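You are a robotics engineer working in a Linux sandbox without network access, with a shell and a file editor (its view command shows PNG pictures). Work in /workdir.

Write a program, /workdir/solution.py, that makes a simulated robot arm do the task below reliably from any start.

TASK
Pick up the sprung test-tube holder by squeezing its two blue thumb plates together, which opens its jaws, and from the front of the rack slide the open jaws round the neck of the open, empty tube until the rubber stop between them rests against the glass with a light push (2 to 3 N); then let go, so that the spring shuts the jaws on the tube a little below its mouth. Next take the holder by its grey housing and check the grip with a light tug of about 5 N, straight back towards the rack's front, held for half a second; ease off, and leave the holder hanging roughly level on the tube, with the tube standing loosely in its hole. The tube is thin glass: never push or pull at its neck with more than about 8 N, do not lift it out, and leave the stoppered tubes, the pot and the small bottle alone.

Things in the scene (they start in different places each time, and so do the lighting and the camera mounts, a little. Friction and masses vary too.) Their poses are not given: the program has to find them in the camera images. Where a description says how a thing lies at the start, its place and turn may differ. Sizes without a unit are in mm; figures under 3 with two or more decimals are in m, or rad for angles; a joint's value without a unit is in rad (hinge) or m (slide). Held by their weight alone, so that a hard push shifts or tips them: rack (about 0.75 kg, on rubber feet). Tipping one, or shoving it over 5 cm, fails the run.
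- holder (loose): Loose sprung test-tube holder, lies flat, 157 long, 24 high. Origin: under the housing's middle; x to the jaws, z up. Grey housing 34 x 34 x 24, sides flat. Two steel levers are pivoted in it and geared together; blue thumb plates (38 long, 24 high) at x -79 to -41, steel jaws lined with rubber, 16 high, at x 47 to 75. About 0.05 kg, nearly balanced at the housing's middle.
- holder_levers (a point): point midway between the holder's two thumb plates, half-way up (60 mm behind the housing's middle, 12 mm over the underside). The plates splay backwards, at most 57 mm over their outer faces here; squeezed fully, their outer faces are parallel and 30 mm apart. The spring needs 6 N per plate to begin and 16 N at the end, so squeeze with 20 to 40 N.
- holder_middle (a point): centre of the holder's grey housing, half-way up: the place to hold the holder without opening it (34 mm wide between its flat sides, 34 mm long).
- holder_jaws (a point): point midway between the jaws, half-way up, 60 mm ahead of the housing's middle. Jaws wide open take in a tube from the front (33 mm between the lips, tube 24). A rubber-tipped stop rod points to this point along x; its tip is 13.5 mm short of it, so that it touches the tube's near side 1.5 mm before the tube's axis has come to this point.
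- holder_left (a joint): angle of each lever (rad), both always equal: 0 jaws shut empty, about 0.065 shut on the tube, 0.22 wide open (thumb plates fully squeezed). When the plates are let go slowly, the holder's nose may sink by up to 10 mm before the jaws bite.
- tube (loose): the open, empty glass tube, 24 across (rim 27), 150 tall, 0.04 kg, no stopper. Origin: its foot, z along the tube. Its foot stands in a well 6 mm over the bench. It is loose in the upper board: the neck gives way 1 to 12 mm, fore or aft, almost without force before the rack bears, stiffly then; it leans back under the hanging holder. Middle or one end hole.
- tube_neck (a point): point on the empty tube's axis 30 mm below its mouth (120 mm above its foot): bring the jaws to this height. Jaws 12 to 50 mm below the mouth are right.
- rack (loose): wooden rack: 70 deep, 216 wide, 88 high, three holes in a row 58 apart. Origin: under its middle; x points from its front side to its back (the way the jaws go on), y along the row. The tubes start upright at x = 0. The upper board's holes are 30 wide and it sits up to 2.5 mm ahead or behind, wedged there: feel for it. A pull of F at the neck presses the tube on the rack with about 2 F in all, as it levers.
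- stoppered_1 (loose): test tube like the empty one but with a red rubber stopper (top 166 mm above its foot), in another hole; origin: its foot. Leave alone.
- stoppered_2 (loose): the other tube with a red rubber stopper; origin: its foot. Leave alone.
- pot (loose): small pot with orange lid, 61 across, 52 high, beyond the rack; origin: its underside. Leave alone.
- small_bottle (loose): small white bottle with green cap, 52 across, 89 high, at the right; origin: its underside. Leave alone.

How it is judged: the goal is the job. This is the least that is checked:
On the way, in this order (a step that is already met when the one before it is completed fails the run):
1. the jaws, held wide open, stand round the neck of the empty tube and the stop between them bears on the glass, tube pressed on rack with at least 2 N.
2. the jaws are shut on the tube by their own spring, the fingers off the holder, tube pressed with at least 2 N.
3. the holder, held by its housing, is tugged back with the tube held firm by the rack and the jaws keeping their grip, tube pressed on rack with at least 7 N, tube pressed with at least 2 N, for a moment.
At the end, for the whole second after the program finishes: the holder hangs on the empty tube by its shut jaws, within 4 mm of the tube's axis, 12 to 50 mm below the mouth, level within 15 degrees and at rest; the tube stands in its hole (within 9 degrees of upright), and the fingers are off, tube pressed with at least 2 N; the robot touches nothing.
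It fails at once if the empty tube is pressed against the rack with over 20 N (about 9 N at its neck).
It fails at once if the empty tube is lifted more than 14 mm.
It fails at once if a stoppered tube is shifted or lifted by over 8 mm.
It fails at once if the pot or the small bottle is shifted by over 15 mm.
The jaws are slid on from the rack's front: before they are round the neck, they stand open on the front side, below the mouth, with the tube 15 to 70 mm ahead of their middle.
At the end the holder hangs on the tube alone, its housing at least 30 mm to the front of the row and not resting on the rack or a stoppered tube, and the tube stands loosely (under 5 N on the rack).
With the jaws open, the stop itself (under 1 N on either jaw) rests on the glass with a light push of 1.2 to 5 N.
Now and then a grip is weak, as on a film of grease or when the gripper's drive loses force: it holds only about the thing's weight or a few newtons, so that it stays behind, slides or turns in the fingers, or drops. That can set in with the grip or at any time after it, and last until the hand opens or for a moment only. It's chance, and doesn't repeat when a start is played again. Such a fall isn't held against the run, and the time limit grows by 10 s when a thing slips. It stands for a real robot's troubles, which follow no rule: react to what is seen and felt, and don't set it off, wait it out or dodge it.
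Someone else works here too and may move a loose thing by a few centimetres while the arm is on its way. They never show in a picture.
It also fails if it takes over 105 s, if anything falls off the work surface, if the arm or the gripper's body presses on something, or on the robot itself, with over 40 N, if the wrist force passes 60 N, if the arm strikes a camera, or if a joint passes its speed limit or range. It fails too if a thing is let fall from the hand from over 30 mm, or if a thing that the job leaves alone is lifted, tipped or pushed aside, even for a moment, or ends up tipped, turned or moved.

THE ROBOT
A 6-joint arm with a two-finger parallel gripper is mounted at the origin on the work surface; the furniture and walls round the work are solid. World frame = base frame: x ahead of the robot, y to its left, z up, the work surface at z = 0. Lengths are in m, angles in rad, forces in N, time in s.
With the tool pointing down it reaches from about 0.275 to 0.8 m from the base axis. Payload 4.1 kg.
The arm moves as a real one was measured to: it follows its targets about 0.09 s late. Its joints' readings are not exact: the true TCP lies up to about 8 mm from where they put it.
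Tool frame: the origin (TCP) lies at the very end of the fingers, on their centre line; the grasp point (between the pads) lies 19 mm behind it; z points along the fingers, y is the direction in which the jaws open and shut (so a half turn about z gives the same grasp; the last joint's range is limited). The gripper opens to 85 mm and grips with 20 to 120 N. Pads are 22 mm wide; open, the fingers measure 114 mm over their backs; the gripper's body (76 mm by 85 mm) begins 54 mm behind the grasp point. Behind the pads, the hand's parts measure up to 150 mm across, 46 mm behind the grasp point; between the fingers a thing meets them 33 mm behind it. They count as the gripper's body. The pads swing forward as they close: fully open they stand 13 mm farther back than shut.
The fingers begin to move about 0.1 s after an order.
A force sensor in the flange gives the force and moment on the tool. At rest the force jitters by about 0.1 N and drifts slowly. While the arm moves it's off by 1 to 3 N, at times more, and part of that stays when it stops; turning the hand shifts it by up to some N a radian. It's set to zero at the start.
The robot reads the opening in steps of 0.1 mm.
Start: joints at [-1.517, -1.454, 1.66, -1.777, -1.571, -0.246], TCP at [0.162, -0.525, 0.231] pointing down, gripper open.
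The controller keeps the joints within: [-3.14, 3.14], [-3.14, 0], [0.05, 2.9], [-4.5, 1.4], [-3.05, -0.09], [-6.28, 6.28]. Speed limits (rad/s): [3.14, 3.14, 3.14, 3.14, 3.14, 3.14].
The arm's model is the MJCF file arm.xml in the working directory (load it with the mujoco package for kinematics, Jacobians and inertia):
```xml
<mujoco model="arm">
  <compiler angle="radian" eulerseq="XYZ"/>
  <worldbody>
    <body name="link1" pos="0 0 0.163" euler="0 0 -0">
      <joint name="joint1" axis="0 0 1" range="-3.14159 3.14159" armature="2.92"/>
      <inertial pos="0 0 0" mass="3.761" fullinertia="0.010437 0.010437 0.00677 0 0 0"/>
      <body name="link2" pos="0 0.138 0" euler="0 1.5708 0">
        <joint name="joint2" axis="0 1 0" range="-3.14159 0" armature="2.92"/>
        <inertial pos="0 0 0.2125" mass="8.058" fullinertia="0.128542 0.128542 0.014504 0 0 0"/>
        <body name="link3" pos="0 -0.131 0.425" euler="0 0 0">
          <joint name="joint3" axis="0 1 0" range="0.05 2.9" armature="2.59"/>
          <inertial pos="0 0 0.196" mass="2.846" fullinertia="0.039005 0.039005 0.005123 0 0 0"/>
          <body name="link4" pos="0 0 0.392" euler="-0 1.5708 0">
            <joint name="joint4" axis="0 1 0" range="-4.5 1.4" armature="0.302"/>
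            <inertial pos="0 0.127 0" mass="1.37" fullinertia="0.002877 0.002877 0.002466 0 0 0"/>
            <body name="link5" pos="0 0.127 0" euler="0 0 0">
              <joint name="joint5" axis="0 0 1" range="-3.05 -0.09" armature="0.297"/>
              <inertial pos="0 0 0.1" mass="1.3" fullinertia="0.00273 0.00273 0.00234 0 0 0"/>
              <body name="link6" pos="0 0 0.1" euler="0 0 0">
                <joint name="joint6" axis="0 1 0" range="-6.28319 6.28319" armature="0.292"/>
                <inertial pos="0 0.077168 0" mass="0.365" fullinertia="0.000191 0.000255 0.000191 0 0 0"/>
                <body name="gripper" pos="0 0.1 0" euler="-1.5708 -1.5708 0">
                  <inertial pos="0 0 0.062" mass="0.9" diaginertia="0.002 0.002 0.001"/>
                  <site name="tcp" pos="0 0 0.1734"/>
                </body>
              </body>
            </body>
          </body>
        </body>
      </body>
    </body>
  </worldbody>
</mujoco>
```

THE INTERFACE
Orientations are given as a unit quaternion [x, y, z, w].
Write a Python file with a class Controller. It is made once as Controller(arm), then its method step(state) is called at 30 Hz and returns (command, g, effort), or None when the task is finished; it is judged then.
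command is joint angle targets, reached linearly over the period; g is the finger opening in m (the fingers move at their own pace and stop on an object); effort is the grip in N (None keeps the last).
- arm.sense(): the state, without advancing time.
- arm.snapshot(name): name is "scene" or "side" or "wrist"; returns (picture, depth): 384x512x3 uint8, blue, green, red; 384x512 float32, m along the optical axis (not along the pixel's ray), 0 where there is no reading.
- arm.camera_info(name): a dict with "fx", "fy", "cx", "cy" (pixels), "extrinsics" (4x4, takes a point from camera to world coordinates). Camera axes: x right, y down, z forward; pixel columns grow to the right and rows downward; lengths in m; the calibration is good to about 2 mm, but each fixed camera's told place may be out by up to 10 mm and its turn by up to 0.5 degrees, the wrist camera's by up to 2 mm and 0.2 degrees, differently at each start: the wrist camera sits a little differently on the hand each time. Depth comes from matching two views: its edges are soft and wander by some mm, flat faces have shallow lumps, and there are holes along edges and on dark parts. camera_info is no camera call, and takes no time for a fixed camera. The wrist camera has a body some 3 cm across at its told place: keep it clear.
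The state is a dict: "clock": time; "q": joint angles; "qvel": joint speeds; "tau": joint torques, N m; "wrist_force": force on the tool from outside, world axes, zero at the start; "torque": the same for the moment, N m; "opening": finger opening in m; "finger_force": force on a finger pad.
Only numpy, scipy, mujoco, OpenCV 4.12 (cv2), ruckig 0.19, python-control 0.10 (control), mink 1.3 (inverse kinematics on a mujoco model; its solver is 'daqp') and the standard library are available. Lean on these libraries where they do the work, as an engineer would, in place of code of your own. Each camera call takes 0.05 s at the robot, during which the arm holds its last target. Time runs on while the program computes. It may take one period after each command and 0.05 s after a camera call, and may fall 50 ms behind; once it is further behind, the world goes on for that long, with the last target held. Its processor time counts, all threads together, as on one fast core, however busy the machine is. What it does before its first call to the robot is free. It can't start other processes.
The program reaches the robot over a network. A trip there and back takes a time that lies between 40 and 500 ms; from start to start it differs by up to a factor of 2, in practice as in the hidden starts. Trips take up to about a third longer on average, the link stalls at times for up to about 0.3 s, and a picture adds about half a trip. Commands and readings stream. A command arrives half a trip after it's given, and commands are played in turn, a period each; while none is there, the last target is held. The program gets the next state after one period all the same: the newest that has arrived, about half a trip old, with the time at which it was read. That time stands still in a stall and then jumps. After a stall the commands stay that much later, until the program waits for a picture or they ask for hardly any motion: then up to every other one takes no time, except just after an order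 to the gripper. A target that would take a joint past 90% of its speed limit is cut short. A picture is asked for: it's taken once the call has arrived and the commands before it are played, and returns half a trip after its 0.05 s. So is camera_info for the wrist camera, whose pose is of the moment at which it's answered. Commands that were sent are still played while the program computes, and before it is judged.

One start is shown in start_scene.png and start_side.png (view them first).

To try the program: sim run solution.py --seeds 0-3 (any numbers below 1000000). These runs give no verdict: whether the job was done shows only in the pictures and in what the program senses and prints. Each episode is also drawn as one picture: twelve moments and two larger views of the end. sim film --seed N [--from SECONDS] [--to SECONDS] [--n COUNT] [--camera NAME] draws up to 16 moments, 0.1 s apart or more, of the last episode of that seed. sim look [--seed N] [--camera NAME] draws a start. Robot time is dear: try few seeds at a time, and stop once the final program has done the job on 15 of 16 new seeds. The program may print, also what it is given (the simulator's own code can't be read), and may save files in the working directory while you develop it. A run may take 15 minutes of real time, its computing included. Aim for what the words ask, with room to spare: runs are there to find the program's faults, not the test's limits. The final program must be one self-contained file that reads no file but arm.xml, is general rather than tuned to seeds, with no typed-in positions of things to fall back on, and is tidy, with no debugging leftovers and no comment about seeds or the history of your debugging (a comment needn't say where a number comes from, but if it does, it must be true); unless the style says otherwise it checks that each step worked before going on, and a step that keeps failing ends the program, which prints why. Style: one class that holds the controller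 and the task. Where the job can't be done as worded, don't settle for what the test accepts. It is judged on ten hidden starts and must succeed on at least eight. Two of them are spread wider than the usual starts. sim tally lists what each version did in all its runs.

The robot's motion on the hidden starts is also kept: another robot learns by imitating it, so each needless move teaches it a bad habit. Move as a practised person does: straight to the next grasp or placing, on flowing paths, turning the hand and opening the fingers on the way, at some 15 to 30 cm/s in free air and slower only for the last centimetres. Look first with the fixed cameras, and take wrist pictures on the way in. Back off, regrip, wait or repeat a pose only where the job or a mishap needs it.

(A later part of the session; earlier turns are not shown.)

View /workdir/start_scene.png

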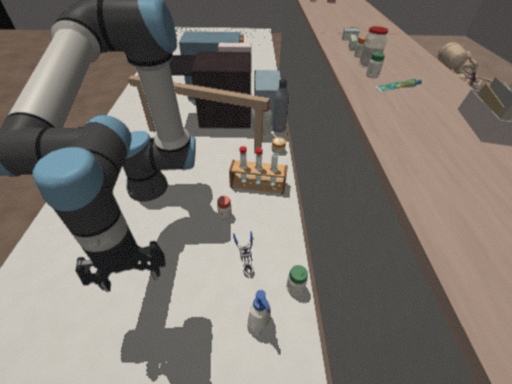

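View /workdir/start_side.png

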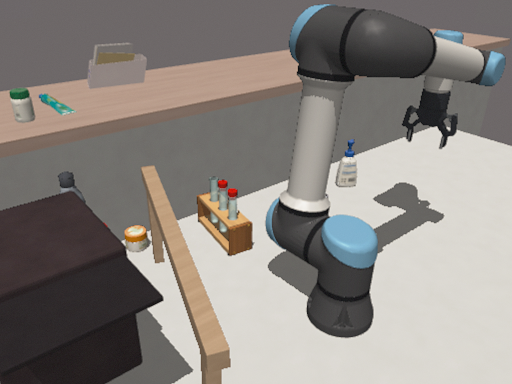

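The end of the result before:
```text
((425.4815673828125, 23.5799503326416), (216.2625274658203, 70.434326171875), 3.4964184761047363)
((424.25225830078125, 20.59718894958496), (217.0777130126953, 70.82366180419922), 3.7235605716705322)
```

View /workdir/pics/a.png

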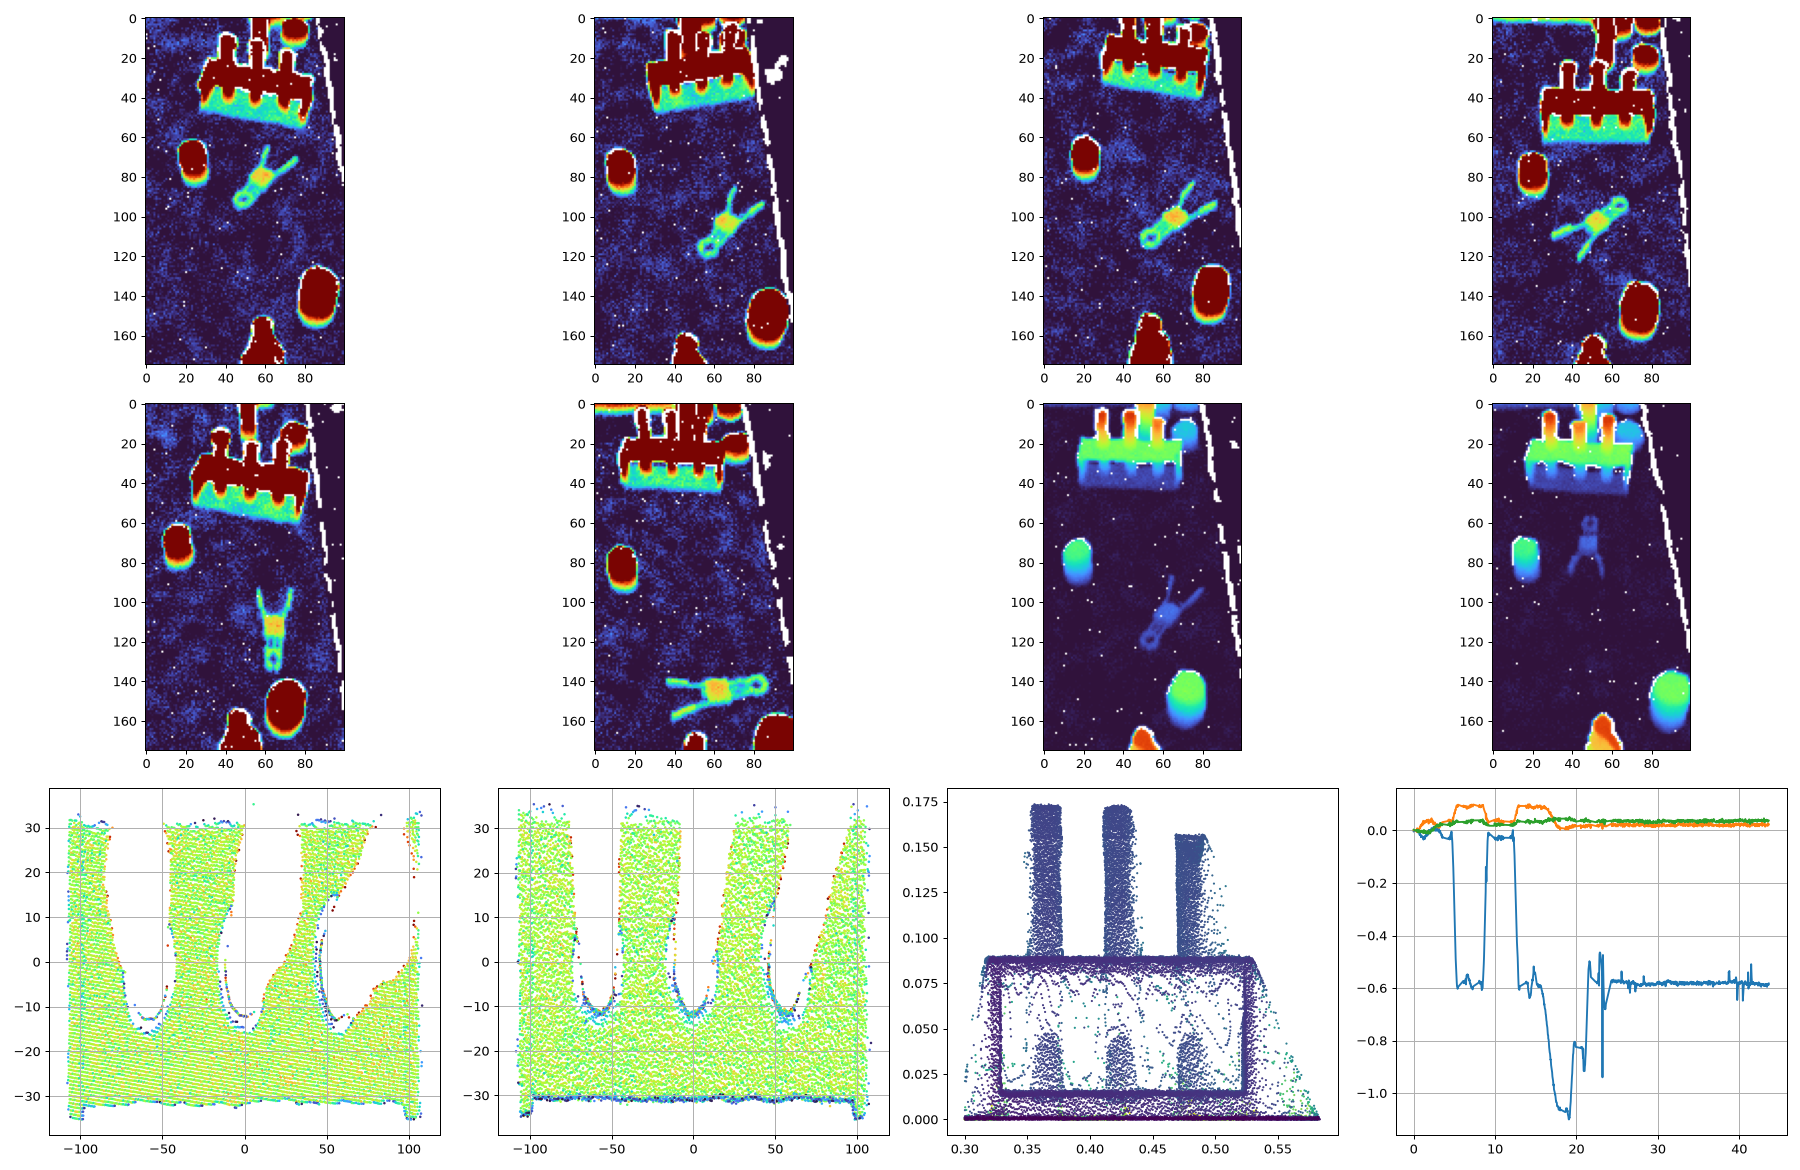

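```bash
cd /workdir; cat > solution.py <<'E'
"""Clip a sprung test-tube holder onto the empty tube in a rack and check its grip with a tug.

A pose is (x, y, z, yaw, pitch), pitch positive with the nose up. The holder's pose is that of the
middle of its housing, x towards the jaws. The hand's is that of the TCP, x towards the wrist
camera, fingers straight down at pitch 0. The rack's is that of the middle of its top face.
"""
from collections import Counter, deque
from itertools import combinations, product
from types import SimpleNamespace

import cv2
import mink
import mujoco
import numpy as np
from ruckig import InputParameter, Ruckig, Trajectory
from scipy.interpolate import BPoly
from scipy.optimize import differential_evolution
from scipy.spatial import cKDTree

DT = 1 / 30
TRIES = 5                       # times a step may be begun

# The things (m, rad)
HALF_HEIGHT = 0.012             # of the holder
PLATES, JAWS = -0.060, 0.060    # along the holder
SHUT, ON_TUBE, WIDE_OPEN = 0.0, 0.065, 0.22
SQUEEZED, HOUSING = 0.030, 0.034
RACK_TOP, RACK_HALF_WIDTH, BOARD_HALF_DEPTH, HOLE_PITCH = 0.088, 0.1075, 0.0315, 0.058
NECK, MOUTH, STOPPER_TOP = 0.126, 0.156, 0.172

# The hand
OPEN = 0.080
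PAD_DROP = 0.008                # TCP below the holder's mid-plane
VIEW_PITCH = 0.3                # brings the rack into the wrist picture
FAST, SLOW = 0.28, 0.04         # m/s
TURN_RADIUS = 0.14              # a radian of turning counts as this much path
HAND_BALLS = np.array([[0, 0.044, 0.028, 0.016], [0, -0.044, 0.028, 0.016],     # x, y, z, radius
                       [0, 0.050, 0.070, 0.026], [0, -0.050, 0.070, 0.026],
                       [0, 0, 0.115, 0.050], [0, 0, 0.170, 0.050], [0.084, 0.009, 0.143, 0.025]])
HOLDER_BALLS = np.array([[x, 0, 0, 0.022] for x in (-0.06, -0.03, 0, 0.03, 0.06)])

PUSH, TUG = 2.5, 5.0            # N


class Controller:
    def __init__(self, arm):
        cv2.setNumThreads(1)
        self.arm = arm
        model = mujoco.MjModel.from_xml_path("arm.xml")
        self.planned, self.measured = mink.Configuration(model), mink.Configuration(model)
        self.reach = mink.FrameTask("tcp", "site", position_cost=1.0, orientation_cost=1.0)
        self.state = arm.sense()
        self.planned.update(self.state["q"])
        tool = self.tool_frame(self.planned)
        self.pose = np.r_[tool[:3, 3], np.arctan2(tool[1, 0], tool[0, 0]), -np.arcsin(-tool[2, 0])]
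        self.speed = 0.0
        self.opening, self.effort = self.state["opening"], 35.0
        self.readings = deque(maxlen=90)    # recent (time, TCP position, force)
        self.bench = 0.0                    # height of the bench as the arm's joints put it
        self.holder = self.rack = self.hole = self.grip = self.obstacles = None
        self.script = self.task()

    def step(self, state):
        if not self.readings or state["clock"] > self.readings[-1][0]:
            self.measured.update(state["q"])
            self.readings.append((state["clock"], self.tool_frame(self.measured)[:3, 3],
                                  np.array(state["wrist_force"])))
        self.state = state
        try:
            next(self.script)
        except StopIteration:
            return None
        except RuntimeError as reason:
            print(f"Stopped: {reason}")
            return None
        return self.planned.q, self.opening, self.effort

    # ------------------------------------------------------------------ the task

    def task(self):
        """Each step yields once a period, checks its own result and returns the step to follow."""
        self.survey()
        begun, step = Counter(), self.pick_up
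        while step:
            begun[step] += 1
            if begun[step] > TRIES:
                raise RuntimeError(f"'{step.__name__}' keeps failing")
            step = yield from step()
        print("Done: the holder hangs on the tube and has withstood the tug.")

    def survey(self):
        self.wrist = self.arm.camera_info("wrist")
        self.mount = np.linalg.inv(self.frame(self.pose)) @ self.wrist["extrinsics"]
        for _ in range(TRIES):
            view = self.scene_view()
            self.holder = self.find_holder(view)
            if self.holder is not None and self.find_rack(view):
                self.obstacles = self.find_obstacles(view)
                return
        raise RuntimeError("the scene camera does not show both the holder and the rack")

    def pick_up(self):
        """Look at the holder from above, then squeeze its thumb plates."""
        self.opening, self.grip = OPEN, None
        yield from self.travel(self.hand_at(self.holder, PLATES + 0.01) + [0, 0, 0.12, 0, 0])
        view = yield from self.wrist_view()
        holder = self.find_holder(view)
        if holder is None:
            return self.search
        self.holder = holder
        grasp = self.hand_at(holder, PLATES)
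        above = grasp + [0, 0, 0.025, 0, 0]
        yield from self.move([grasp + [0, 0, 0.08, 0, 0]] * 2 + [above], end_speed=0.08)
        yield from self.move([grasp], speed=0.08)
        if not (yield from self.close(SQUEEZED, 35.0)):
            print("The thumb plates are not squeezed; taking them again.")
            yield from self.open()
            return self.pick_up
        self.grip = np.linalg.inv(self.frame(self.pose)) @ self.frame(holder)
        return self.carry

    def carry(self):
        """Bring the holder in front of the tube, where one picture shows both it and the rack."""
        lookout = self.shifted(self.tube(0.18), -0.160)
        lookout[4] = VIEW_PITCH
        if not (yield from self.travel(lookout, self.squeezing)):
            return self.recover
        view = yield from self.wrist_view()
        if not self.check_grip(view):
            return self.recover
        if not self.refind_rack(view):
            print("The rack is not where it was; looking for it again.")
            self.find_rack(self.scene_view())
            return self.carry
        return self.slide_on

    def slide_on(self):
        """Lower the open jaws to the neck and slide them round it from the front."""
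        if not (yield from self.move([self.jaws_at(-0.055), self.jaws_at(-0.050), self.jaws_at(-0.030)],
                                     0.15, SLOW, self.squeezing)):
            return self.recover
        if not (yield from self.move([self.jaws_at(-0.006)], SLOW, 0.0, self.squeezing)):
            return self.recover
        return self.push

    def push(self):
        yield from self.wait(0.6)
        zero = self.force()
        d = self.frame(self.tube(NECK))[:3, 0]
        pressed = yield from self.press(d, zero, PUSH, 0.025)
        view = yield from self.wrist_view()
        self.check_grip(view)
        return self.let_go if pressed else None

    def let_go(self):
        yield from self.open()
        yield from self.wait(0.3)
        view = yield from self.wrist_view()
        self.holder = self.find_hanging(view)
        return self.tug if self.holder is not None else None

    def tug(self):
        grasp = self.hand_at(self.holder, 0.0)
        grasp[4] = 0.15
        yield from self.move([grasp], 0.15)
        yield from self.wait(0.6)
        zero = self.force()
        yield from self.close(HOUSING, 30.0)
        d = -self.frame(self.tube(NECK))[:3, 0]
        start = self.pose.copy()
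        yield from self.press(d, zero, TUG, 0.02)
        yield from self.wait(0.5)
        yield from self.move([start], 0.02)
        yield from self.open()
        yield from self.move([self.shifted(self.pose, -0.02) + [0, 0, 0.07, 0, 0]])
        view = yield from self.wrist_view()
        self.find_hanging(view)

    def recover(self):
        yield

    def search(self):
        yield

    def press(self, direction, zero, target, limit):
        start = self.pose[:3].copy()
        while (zero - self.force(3)) @ direction < target:
            if (self.pose[:3] - start) @ direction > limit:
                return False
            if (self.pose[:3] - self.readings[-1][1]) @ direction < 0.0007:
                self.command(self.pose + np.r_[direction, 0, 0] * 0.002 * DT)
            yield
        yield from self.wait(1.0)
        return True

    def force(self, count=10):
        return np.mean([r[2] for r in list(self.readings)[-count:]], axis=0)

    # ------------------------------------------------------------------ places

    def tube(self, height):
        """Pose on the axis of the empty tube's hole, facing the way the jaws go on."""
        spot = self.frame(self.rack) @ [0, self.hole * HOLE_PITCH, 0, 1]
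        return np.array([spot[0], spot[1], self.bench + height, self.near_yaw(self.rack[3]), 0])

    def hand_at(self, holder, along):
        """Hand pose whose pads cover the holder at that distance ahead of the housing's middle."""
        spot = self.frame(holder) @ [along, 0, -PAD_DROP, 1]
        return np.r_[spot[:3], self.near_yaw(holder[3]), holder[4]]

    def jaws_at(self, along):
        """Hand pose that holds the holder level, its jaws that far beyond the tube's neck."""
        pose = self.shifted(self.tube(NECK), along)
        pose[3:] -= self.pose_of(self.grip)[3:]
        pose[:3] -= self.frame(pose)[:3, :3] @ (self.grip @ [JAWS, 0, 0, 1])[:3]
        return pose

    def near_yaw(self, yaw):
        """The same heading, reached by the shortest turn that the last joint allows."""
        turn = (yaw - self.pose[3] + np.pi) % (2 * np.pi) - np.pi
        if abs(self.planned.q[5] - turn) > 5.3:
            turn -= np.sign(turn) * 2 * np.pi
        return self.pose[3] + turn

    @staticmethod
    def shifted(pose, along):
        return pose + along * np.array([np.cos(pose[3]), np.sin(pose[3]), 0, 0, 0])

    @staticmethod
    def frame(pose):
        """4x4 matrix of a pose, or of each pose in an array."""
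        x, y, z, yaw, pitch = np.moveaxis(np.asarray(pose, float), -1, 0)
        cy, sy, cp, sp, zero = np.cos(yaw), np.sin(yaw), np.cos(pitch), np.sin(pitch), 0 * x
        return np.moveaxis(np.array([[cy * cp, -sy, -cy * sp, x], [sy * cp, cy, -sy * sp, y],
                                     [sp, zero, cp, z], [zero, zero, zero, zero + 1]]), (0, 1), (-2, -1))

    @staticmethod
    def pose_of(frame):
        return np.r_[frame[:3, 3], np.arctan2(-frame[0, 1], frame[1, 1]), np.arctan2(frame[2, 0], frame[2, 2])]

    @staticmethod
    def tool_frame(configuration):
        return configuration.get_transform_frame_to_world("tcp", "site").as_matrix()

    # ------------------------------------------------------------------ motion

    def command(self, pose):
        self.pose = np.array(pose)
        self.reach.set_target(mink.SE3.from_matrix(self.frame(pose) @ np.diag([1, -1, -1, 1])))
        for _ in range(2):
            self.planned.integrate_inplace(mink.solve_ik(self.planned, [self.reach], 1.0, "daqp", 1e-9), 1.0)

    @staticmethod
    def curve(corners, count):
        """Poses along the Bezier curve of these control poses, and the path length up to each."""
        poses = BPoly(np.array(corners)[:, None], [0, 1])(np.linspace(0, 1, count))
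        strides = np.linalg.norm(np.diff(poses, axis=0) * [1, 1, 1, TURN_RADIUS, 2 * TURN_RADIUS], axis=1)
        return poses, np.r_[0, np.cumsum(strides)]

    def move(self, corners, speed=FAST, end_speed=0.0, all_well=None):
        """Follow a curve from here. Brakes and returns False as soon as all_well() fails."""
        poses, lengths = self.curve([self.pose, *corners], 200)
        motion, profile = InputParameter(1), Trajectory(1)
        motion.current_velocity, motion.target_velocity = [self.speed], [end_speed]
        motion.target_position = [lengths[-1]]
        motion.max_velocity, motion.max_acceleration, motion.max_jerk = [speed], [0.8], [6.0]
        Ruckig(1).calculate(motion, profile)
        time, rate, well = 0.0, 1.0, True
        while time < profile.duration and rate > 0:
            well = well and (all_well is None or all_well())
            rate -= 0 if well else 0.125
            time += rate * DT
            done = profile.at_time(min(time, profile.duration))[0][0]
            self.command([np.interp(done, lengths, column) for column in poses.T])
            yield
        self.speed = end_speed if well else 0.0
        return well

    def travel(self, goal, all_well=None):
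        """Move along the shortest arc that keeps the hand and its load clear of the things about."""
        balls = HAND_BALLS
        if self.grip is not None:
            load = HOLDER_BALLS.copy()
            load[:, :3] = load[:, :3] @ self.grip[:3, :3].T + self.grip[:3, 3]
            balls = np.vstack([balls, load])
        arcs = []
        for height, hold_start, hold_goal in product((0.0, 0.15, 0.2, 0.25), (0, 1, 2, 4), (0, 1, 3)):
            if hold_start == 0 and self.pose[2] < 0.1 or hold_goal == 0 and goal[2] < 0.1:
                continue        # near the bench the hand leaves and arrives upright
            over = [np.r_[p[:2], max(p[2], height, 0.12), p[3:]] for p in (self.pose, goal)]
            corners = [over[0]] * hold_start + [over[1]] * hold_goal + [goal]
            poses, lengths = self.curve([self.pose, *corners], 30)
            arcs.append((lengths[-1], corners, poses))
        best = None
        for _, corners, poses in sorted(arcs, key=lambda arc: arc[0]):
            room = self.clearance(poses, balls)
            margin = room.min() - min(0.025, room[0] - 0.003, room[-1] - 0.003)
            if best is None or margin > best[0]:
                best = margin, corners
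            if margin >= 0:
                break
        return (yield from self.move(best[1], all_well=all_well))

    def clearance(self, poses, balls):
        frames = self.frame(poses)
        centres = np.einsum("nij,bj->nbi", frames[:, :3, :3], balls[:, :3]) + frames[:, None, :3, 3]
        distances, _ = self.obstacles.query(centres - [0, 0, self.bench], distance_upper_bound=0.08)
        return (np.minimum(distances, 0.08) - balls[:, 3]).min(axis=1)

    def wait(self, seconds):
        for _ in range(round(seconds / DT)):
            yield

    def fingers_at_rest(self, arrived):
        """Wait until the fingers have arrived, or have had ample time to."""
        start = self.state["clock"]
        while not arrived() and self.state["clock"] < start + 1.8:
            yield
        return arrived()

    def close(self, width, effort):
        """Close on something of that width and tell whether it is there."""
        self.opening, self.effort = width - 0.012, effort
        return (yield from self.fingers_at_rest(
            lambda: abs(self.state["opening"] - width) < 0.003 and self.state["finger_force"] > 0.5 * effort))

    def open(self):
        self.opening, self.grip = OPEN, None
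        if not (yield from self.fingers_at_rest(lambda: self.state["opening"] > OPEN - 0.004)):
            raise RuntimeError("the fingers do not open")

    def squeezing(self):
        return abs(self.state["opening"] - SQUEEZED) < 0.004

    # ------------------------------------------------------------------ pictures

    def scene_view(self):
        info = self.arm.camera_info("scene")
        view = self.view(*self.arm.snapshot("scene"), info, info["extrinsics"], info["extrinsics"][:3, 3])
        view.camera[2, 3] += self.bench - view.bench
        view.points[:, 2] += self.bench - view.bench
        view.tolerance = 0.008
        return view

    def wrist_view(self):
        yield from self.wait(0.1)       # the arm trails its targets
        view = self.view(*self.arm.snapshot("wrist"), self.wrist, self.frame(self.pose) @ self.mount, self.pose[:3])
        self.bench = view.bench
        view.tolerance = 0.003
        return view

    def view(self, picture, depth, info, camera, pivot):
        """A picture with its point cloud, turned about the pivot so that the bench is level."""
        v, u = np.nonzero(depth)
        z = depth[v, u]
        local = np.stack([(u - info["cx"]) / info["fx"] * z, (v - info["cy"]) / info["fy"] * z, z], axis=1)
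        sample = cv2.transform(local[::23, None], camera[:3])[:, 0] - [pivot[0], pivot[1], 0]
        sample = sample[(abs(sample[:, 2]) < 0.03) & (np.hypot(*(sample[:, :2] + pivot[:2]).T) < 0.8)]
        if len(sample) < 200:
            raise RuntimeError("the bench is not in the picture")
        terms = np.c_[sample[:, :2], np.ones(len(sample))]
        error = sample[:, 2] - np.median(sample[:, 2])
        for band in (0.008, 0.005, 0.004, 0.003):
            plane = np.linalg.lstsq(terms[abs(error) < band], sample[abs(error) < band, 2], rcond=None)[0]
            error = sample[:, 2] - terms @ plane
        level = np.eye(4)
        level[:3, :3] = cv2.Rodrigues(np.array([-plane[1], plane[0], 0.0]))[0]
        level[:3, 3] = pivot - level[:3, :3] @ pivot
        camera = level @ camera
        points = cv2.transform(local[:, None], camera[:3])[:, 0]
        return SimpleNamespace(depth=depth, info=info, camera=camera, bench=plane[2], points=points,
                               heights=points[:, 2] - plane[2], colours=picture[v, u].astype(np.float32))

    @staticmethod
    def thinned(points, cell, least=1):
        """Centres of the grid cells that hold at least that many of the points."""
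        cells = np.round(points / cell).astype(np.int64)
        _, first, counts = np.unique(cells @ 4096 ** np.arange(points.shape[1]), return_index=True, return_counts=True)
        return cells[first[counts >= least]] * cell

    @staticmethod
    def holder_model(lever):
        """Rows of x, y, z, weight: points on the holder's top (+) and in the air beside it (-)."""
        def strip(start, end, count, z, aside):
            line = np.linspace(start, end, count)
            return ([[x, y, z, 1] for x, y in line]
                    + [[x, y + gap, z, -1 / len(aside)] for x, y in line for gap in aside])

        arm = np.array(strip((-74, 29.2), (-43, 22.2), 10, 11.5, (-6, 6))       # thumb plate
                       + strip((-35, 18.8), (-22, 16.2), 4, 5.5, (6,))
                       + strip((24, 10.3), (40, 10.3), 7, 5, (6,))
                       + strip((50, 9), (59, 12), 4, 8, (7,))                   # jaw
                       + strip((62, 11.5), (70, 7), 4, 8, (7,)))
        cos, sin = np.cos(lever), np.sin(lever)
        arm[:, :2] = (arm[:, :2] - [0, 9]) @ [[cos, sin], [-sin, cos]] + [0, 9]
        half = np.vstack([arm, [[x, y, 12.5, 1] for x in np.linspace(-14, 14, 7) for y in (3, 9, 14)],
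                          [[x, 20, 12, -1] for x in np.linspace(-12, 14, 7)],
                          [[x, y, 12, -1] for x in (-20, 20) for y in (3, 6, 9)],
                          [[x, 0.5, 3.5, 1] for x in (25, 31, 37)]])            # stop rod
        return np.vstack([half, half * [1, -1, 1, 1]]) * [1e-3, 1e-3, 1e-3, 1]

    @staticmethod
    def rack_model(insets):
        """Rows of x, y, z, weight: points just inside (+) and outside (-) the rim of the rack's top."""
        rows = []
        for inset, weight, side in product(insets, (1, -1), (1, -1)):
            rows += [[side * (BOARD_HALF_DEPTH - weight * inset), y, 0, weight] for y in np.linspace(-0.09, 0.09, 16)]
            rows += [[x, side * (RACK_HALF_WIDTH - weight * inset), 0, weight] for x in np.linspace(-0.028, 0.028, 12)]
        return np.array(rows)

    def agreement(self, view, model, poses, tolerance):
        """For each pose and model point: 1 if a surface is seen there, -1 if air, 0 if it is hidden."""
        to_camera = (np.linalg.inv(view.camera) @ self.frame(poses))[:, :3].astype(np.float32)
        x, y, z = np.moveaxis(to_camera @ np.c_[model[:, :3], np.ones(len(model))].T.astype(np.float32), 1, 0)
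        u, v = x / z * view.info["fx"] + view.info["cx"], y / z * view.info["fy"] + view.info["cy"]
        seen = cv2.remap(view.depth, u.astype(np.float32), v.astype(np.float32), cv2.INTER_NEAREST)
        beyond = (seen - z) / tolerance
        match = 1 / (1 + beyond ** 2)
        return np.where(beyond > 0, 2 * match - 1, match) * (seen > 0)

    def best_guess(self, view, model, guesses, tolerance):
        guesses = np.asarray(guesses)
        scores = [self.agreement(view, model, guesses[i:i + 2000], tolerance) @ model[:, 3]
                  for i in range(0, len(guesses), 2000)]
        return guesses[np.argmax(np.concatenate(scores))]

    def fit(self, view, model, guess, spread):
        """The pose near the guess that best explains the depth, and the share of the model seen there."""
        def cost(steps):
            return -self.agreement(view, model, guess + steps.T * spread, view.tolerance) @ model[:, 3]

        result = differential_evolution(cost, [(-1, 1)] * 5, x0=np.zeros(5), popsize=12, maxiter=40, tol=0.002,
                                        seed=0, polish=False, vectorized=True, updating="deferred")
        pose = guess + result.x * spread
        return pose, np.mean(self.agreement(view, model, pose[None], view.tolerance)[0, model[:, 3] > 0] > 0.2)

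    def find_holder(self, view):
        """Pose of the holder lying on the bench, or None."""
        low = (view.heights > 0.006) & (view.heights < 0.035)
        points, heights, (blue, green, red) = view.points[low], view.heights[low], view.colours[low].T
        plates = points[(blue > 1.25 * red + 8) & (blue > 1.1 * green + 4)]
        if len(plates) < 4:
            return None
        spots = self.thinned(points[heights > 0.018, :2], 0.005)
        spots = spots[cKDTree(self.thinned(plates[:, :2], 0.005)).query(spots)[0] < 0.06]
        if not len(spots):
            return None
        model = self.holder_model(SHUT)
        guesses = [[x, y, self.bench + HALF_HEIGHT, yaw, 0] for x, y in spots for yaw in np.arange(0, 2 * np.pi, 0.13)]
        guess = self.best_guess(view, model[::3], guesses, 0.008)
        pose, share = self.fit(view, model, guess, np.array([0.007, 0.007, 0.003, 0.16, 0.02]))
        pose[2], pose[4] = self.bench + HALF_HEIGHT, 0
        return pose if share > 0.55 else None

    def find_rack(self, view):
        """Find the rack by its two stoppers and its top board, and so the empty tube's hole."""
        blue, green, red = view.colours.T
        tops = view.points[(red > 1.7 * green + 10) & (red > 1.7 * blue + 10)
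                           & (abs(view.heights - STOPPER_TOP + 0.005) < 0.015), :2]
        stoppers = []
        while len(tops):
            near = np.linalg.norm(tops - tops[0], axis=1) < 0.035
            if near.sum() >= 3:
                stoppers.append(np.median(tops[near], axis=0))
            tops = tops[~near]
        model, best = self.rack_model((0.004, 0.008)), 0.4
        for first, second in combinations(stoppers, 2):
            middle, row = (first + second) / 2, second - first
            gap = np.linalg.norm(row)
            back = np.array([row[1], -row[0]]) / gap
            back *= np.sign(back @ (middle - view.camera[:2, 3]))       # the front faces the scene camera
            for hole in (-1, 0, 1):
                if abs(gap - HOLE_PITCH * (2 - abs(hole))) < 0.015:
                    centre = middle + hole * HOLE_PITCH / 2 * np.array([-back[1], back[0]])
                    guess = np.r_[centre, self.bench + RACK_TOP, np.arctan2(back[1], back[0]), 0]
                    pose, share = self.fit(view, model, guess, np.array([0.01, 0.012, 0.003, 0.15, 0]))
                    if share > best:
                        best, self.rack, self.hole = share, pose, hole
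        return best > 0.4

    def refind_rack(self, view):
        """Measure the rack closely; it may have been moved since it was last seen."""
        self.rack[2] = self.bench + RACK_TOP
        shifts = np.arange(-0.06, 0.061, 0.006)
        guesses = self.rack + [[x, y, 0, yaw, 0] for x in shifts for y in shifts for yaw in np.linspace(-0.3, 0.3, 11)]
        guess = self.best_guess(view, self.rack_model((0.007,)), guesses, 0.005)
        model = self.rack_model((0.001, 0.002, 0.004))
        pose, _ = self.fit(view, model, guess, np.array([0.009, 0.009, 0.001, 0.08, 0]))
        seen = self.agreement(view, model, pose[None], view.tolerance)[0] * model[:, 3] > 0.2
        edges = [model[:, 0] < -0.0285, model[:, 1] < -0.1, model[:, 1] > 0.1]
        front, *ends = [min(seen[edge & (model[:, 3] == side)].sum() for side in (1, -1)) for edge in edges]
        if front < 12 or max(ends) < 6:
            return False
        self.rack = pose
        return True

    def find_obstacles(self, view):
        """Everything that stands well above the bench, bar the arm itself."""
        tall = (view.heights > 0.04) & (view.heights < 0.4)
        points = self.thinned(np.c_[view.points[tall, :2], view.heights[tall]], 0.01, least=2)
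        joints = np.vstack([[0, 0, 0], self.planned.data.xpos[1:], self.pose[:3]])
        links = np.vstack([np.linspace(a, b, 12) for a, b in zip(joints, joints[1:])])
        return cKDTree(points[cKDTree(links).query(points)[0] > 0.12])

    def check_grip(self, view):
        """Measure how the holder sits in the hand and tell whether that is good enough to go on."""
        hand, model = self.frame(self.pose), self.holder_model(WIDE_OPEN)
        guesses = [self.pose_of(hand @ self.frame([slide, 0, PAD_DROP + rise, 0, pitch]) @ self.frame([-PLATES, 0, 0, 0, 0]))
                   for slide in np.arange(-0.02, 0.021, 0.004) for rise in (-0.008, -0.004, 0, 0.004)
                   for pitch in np.arange(-1.9, 0.4, 0.05)]
        guess = self.best_guess(view, model, guesses, 0.005)
        pose, share = self.fit(view, model, guess, np.array([0.006, 0.006, 0.006, 0.04, 0.1]))
        self.grip = np.linalg.inv(hand) @ self.frame(pose)
        return share > 0.35 and abs(self.pose_of(self.grip)[4]) < 0.15

    def find_hanging(self, view):
        """Pose of the holder if it hangs on the tube, else None."""
        model, neck = self.holder_model(ON_TUBE), self.tube(NECK)
        jaws = np.array([self.shifted(neck, along) + [0, 0, rise, yaw, pitch]
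                         for along in np.arange(-0.016, 0.013, 0.004) for rise in np.arange(-0.024, 0.017, 0.004)
                         for yaw in np.linspace(-0.2, 0.2, 7) for pitch in np.linspace(-0.1, 0.3, 6)])
        jaws[:, :3] -= JAWS * self.frame(jaws)[:, :3, 0]
        guess = self.best_guess(view, model[::2], jaws, 0.005)
        pose, share = self.fit(view, model, guess, np.array([0.007, 0.007, 0.005, 0.1, 0.1]))
        return pose if share > 0.45 else None
E
cat > dev/off.py <<'E'
import sys,pickle,time,numpy as np,cv2
sys.path.insert(0,'.')
from solution import *
np.set_printoptions(precision=4,suppress=True,linewidth=160)
class Arm:
    def __init__(s,d): s.d=d
    def sense(s): return s.d['state']
    def snapshot(s,n): return s.d[n][:2]
    def camera_info(s,n): return s.d[n][2]
of=Controller.fit
def fit(s,*a):
    t=time.time();r=of(s,*a);print('   fit',r,'%.3f'%(time.time()-t));return r
Controller.fit=fit
for i in range(8):
    d=pickle.load(open(f'data/g{i}.pkl','rb'));c=Controller(Arm(d));t=time.time();c.survey()
    print(i,c.holder,c.rack,c.hole,c.obstacles.n,time.time()-t)
    if i==3: c3=c
log,pics=pickle.load(open('data/e0.pkl','rb'));c=c3
for i,p in enumerate(pics):
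    t=time.time();v=c.view(p[0],p[1],p[2],p[2]['extrinsics'],p[3][:3]);v.tolerance=.003;c.bench=v.bench
    print(i,v.bench,c.find_holder(v),time.time()-t)
    if i>5: t=time.time();print(c.refind_rack(v),c.rack,time.time()-t)
E
python dev/off.py
```

```text
   fit (array([ 0.4329, -0.1599,  0.0112,  4.1273,  0.0096]), np.float64(0.9339622641509434)) 0.021
   fit (array([0.4268, 0.042 , 0.0869, 1.3233, 0.    ]), np.float64(0.7857142857142857)) 0.021
   fit (array([0.3643, 0.0577, 0.0883, 1.262 , 0.    ]), np.float64(0.5267857142857143)) 0.021
   fit (array([0.4269, 0.0419, 0.087 , 1.3227, 0.    ]), np.float64(0.7857142857142857)) 0.022
   fit (array([0.3642, 0.0577, 0.0883, 1.266 , 0.    ]), np.float64(0.5267857142857143)) 0.023
0 [ 0.4329 -0.1599  0.012   4.1273  0.    ] [0.4268 0.042  0.0869 1.3233 0.    ] -1 10463 0.13835430145263672
   fit (array([ 0.4961, -0.2403,  0.0094,  4.1063,  0.0187]), np.float64(0.9528301886792453)) 0.021
   fit (array([0.458 , 0.1044, 0.0861, 1.8296, 0.    ]), np.float64(0.7678571428571429)) 0.021
   fit (array([0.4579, 0.1044, 0.0861, 1.8285, 0.    ]), np.float64(0.7767857142857143)) 0.021
1 [ 0.4961 -0.2403  0.012   4.1063  0.    ] [0.4579 0.1044 0.0861 1.8285 0.    ] 0 10844 0.0976557731628418
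   fit (array([ 0.4672, -0.2458,  0.0112,  3.9216,  0.0185]), np.float64(0.9433962264150944)) 0.021
   fit (array([0.4318, 0.1305, 0.0859, 1.3589, 0.    ]), np.float64(0.7767857142857143)) 0.021
   fit (array([0.3658, 0.1426, 0.0875, 1.4073, 0.    ]), np.float64(0.5089285714285714)) 0.021
2 [ 0.4672 -0.2458  0.012   3.9216  0.    ] [0.4318 0.1305 0.0859 1.3589 0.    ] -1 10425 0.09284710884094238
   fit (array([ 0.4259, -0.217 ,  0.0106,  0.8193,  0.0165]), np.float64(0.9622641509433962)) 0.022
   fit (array([0.4171, 0.0254, 0.0873, 1.6123, 0.    ]), np.float64(0.7678571428571429)) 0.020
   fit (array([0.3568, 0.0231, 0.0871, 1.6019, 0.    ]), np.float64(0.5535714285714286)) 0.020
   fit (array([0.4167, 0.0255, 0.087 , 1.5904, 0.    ]), np.float64(0.7857142857142857)) 0.020
   fit (array([0.3566, 0.0233, 0.0872, 1.5979, 0.    ]), np.float64(0.5535714285714286)) 0.020
3 [ 0.4259 -0.217   0.012   0.8193  0.    ] [0.4167 0.0255 0.087  1.5904 0.    ] -1 10272 0.129652738571167
   fit (array([ 0.4753, -0.2868,  0.0101,  4.6879,  0.0121]), np.float64(0.9056603773584906)) 0.022
   fit (array([0.4353, 0.0134, 0.0862, 1.3295, 0.    ]), np.float64(0.8482142857142857)) 0.021
   fit (array([0.4349, 0.0154, 0.0858, 1.3505, 0.    ]), np.float64(0.8571428571428571)) 0.021
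4 [ 0.4753 -0.2868  0.012   4.6879  0.    ] [0.4349 0.0154 0.0858 1.3505 0.    ] 0 10668 0.09070158004760742
   fit (array([ 0.4664, -0.3663,  0.011 ,  0.1565,  0.0056]), np.float64(0.9716981132075472)) 0.026
   fit (array([0.399 , 0.1504, 0.086 , 1.4639, 0.    ]), np.float64(0.7232142857142857)) 0.026
   fit (array([0.3488, 0.1527, 0.086 , 1.5444, 0.    ]), np.float64(0.5089285714285714)) 0.024
   fit (array([0.399 , 0.1529, 0.0871, 1.3736, 0.    ]), np.float64(0.5803571428571429)) 0.022
   fit (array([0.3361, 0.1599, 0.089 , 1.3759, 0.    ]), np.float64(0.49107142857142855)) 0.021
   fit (array([0.4005, 0.1527, 0.0864, 1.5645, 0.    ]), np.float64(0.6785714285714286)) 0.019
   fit (array([0.3392, 0.1532, 0.0869, 1.5783, 0.    ]), np.float64(0.5178571428571429)) 0.022
   fit (array([0.3992, 0.1502, 0.0858, 1.4638, 0.    ]), np.float64(0.7232142857142857)) 0.021
   fit (array([0.3371, 0.1525, 0.0867, 1.5466, 0.    ]), np.float64(0.5089285714285714)) 0.020
5 [ 0.4664 -0.3663  0.012   0.1565  0.    ] [0.399  0.1504 0.086  1.4639 0.    ] -1 10582 0.23261022567749023
   fit (array([ 0.468 , -0.2307,  0.0099,  4.1879,  0.0139]), np.float64(0.9716981132075472)) 0.020
   fit (array([0.3999, 0.143 , 0.0865, 1.7589, 0.    ]), np.float64(0.5625)) 0.021
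   fit (array([0.3345, 0.1222, 0.0871, 1.9564, 0.    ]), np.float64(0.3392857142857143)) 0.021
   fit (array([0.3994, 0.1337, 0.0862, 1.5463, 0.    ]), np.float64(0.75)) 0.021
   fit (array([0.3499, 0.1352, 0.0864, 1.5369, 0.    ]), np.float64(0.48214285714285715)) 0.021
6 [ 0.468  -0.2307  0.012   4.1879  0.    ] [0.3994 0.1337 0.0862 1.5463 0.    ] -1 10873 0.12713336944580078
   fit (array([ 0.4225, -0.0783,  0.0091,  1.4778, -0.0015]), np.float64(0.8962264150943396)) 0.020
   fit (array([0.4123, 0.1181, 0.0868, 1.5229, 0.    ]), np.float64(0.7053571428571429)) 0.020
   fit (array([0.4138, 0.1178, 0.0864, 1.437 , 0.    ]), np.float64(0.7857142857142857)) 0.020
7 [ 0.4225 -0.0783  0.012   1.4778  0.    ] [0.4138 0.1178 0.0864 1.437  0.    ] 0 10367 0.08371353149414062
   fit (array([ 0.4178, -0.1974,  0.0188,  0.8184, -0.0014]), np.float64(1.0)) 0.021
0 0.0068323833829181954 [ 0.4178 -0.1974  0.0188  0.8184  0.    ] 0.04863858222961426
   fit (array([ 0.4173, -0.1995,  0.0182,  0.8107,  0.0009]), np.float64(1.0)) 0.020
1 0.006382190990600626 [ 0.4173 -0.1995  0.0184  0.8107  0.    ] 0.04427838325500488
   fit (array([ 0.4179, -0.1999,  0.0179,  0.7943, -0.0014]), np.float64(1.0)) 0.021
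2 0.005991055291336117 [ 0.4179 -0.1999  0.018   0.7943  0.    ] 0.03966689109802246
   fit (array([ 0.4183, -0.1988,  0.0184,  0.8102,  0.0009]), np.float64(0.9905660377358491)) 0.017
3 0.0064031264908762 [ 0.4183 -0.1988  0.0184  0.8102  0.    ] 0.034835100173950195
   fit (array([ 0.4182, -0.1982,  0.018 ,  0.799 ,  0.    ]), np.float64(0.9528301886792453)) 0.017
4 0.006152097710812252 [ 0.4182 -0.1982  0.0182  0.799   0.    ] 0.04901528358459473
   fit (array([ 0.4177, -0.2001,  0.0177,  0.8169, -0.0012]), np.float64(1.0)) 0.021
5 0.005757123665327508 [ 0.4177 -0.2001  0.0178  0.8169  0.    ] 0.04173731803894043
   fit (array([ 0.4185, -0.1987,  0.0173,  0.8207,  0.0013]), np.float64(0.9056603773584906)) 0.022
6 0.005512761758444227 [ 0.4185 -0.1987  0.0175  0.8207  0.    ] 0.04665112495422363
   fit (array([0.4208, 0.0201, 0.0934, 1.6291, 0.    ]), np.float64(0.7083333333333334)) 0.024
True [0.4208 0.0201 0.0934 1.6291 0.    ] 0.034250736236572266
   fit (array([ 0.4194, -0.1975,  0.0177,  0.818 , -0.0008]), np.float64(0.9150943396226415)) 0.020
7 0.006086635669204808 [ 0.4194 -0.1975  0.0181  0.818   0.    ] 0.03602957725524902
   fit (array([0.421 , 0.0205, 0.0936, 1.6369, 0.    ]), np.float64(0.7559523809523809)) 0.024
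True [0.421  0.0205 0.0936 1.6369 0.    ] 0.033828020095825195
   fit (array([ 0.4209, -0.1952,  0.0182,  0.8079,  0.0017]), np.float64(0.7264150943396226)) 0.021
8 0.006468300979211325 [ 0.4209 -0.1952  0.0185  0.8079  0.    ] 0.03293013572692871
   fit (array([0.4229, 0.0238, 0.0936, 1.6413, 0.    ]), np.float64(0.7678571428571429)) 0.023
True [0.4229 0.0238 0.0936 1.6413 0.    ] 0.03333449363708496
   fit (array([ 0.4189, -0.1977,  0.0181,  0.8221,  0.0008]), np.float64(0.9433962264150944)) 0.022
9 0.006199928511037557 [ 0.4189 -0.1977  0.0182  0.8221  0.    ] 0.03819441795349121
   fit (array([0.4226, 0.0203, 0.0935, 1.6389, 0.    ]), np.float64(0.40476190476190477)) 0.022
True [0.4226 0.0203 0.0935 1.6389 0.    ] 0.03225445747375488
   fit (array([ 0.4195, -0.1967,  0.0177,  0.8214, -0.0028]), np.float64(0.5754716981132075)) 0.020
10 0.006200335611905028 [ 0.4195 -0.1967  0.0182  0.8214  0.    ] 0.0352783203125
   fit (array([0.4233, 0.0205, 0.0935, 1.6386, 0.    ]), np.float64(0.39880952380952384)) 0.023
True [0.4233 0.0205 0.0935 1.6386 0.    ] 0.03195619583129883
```

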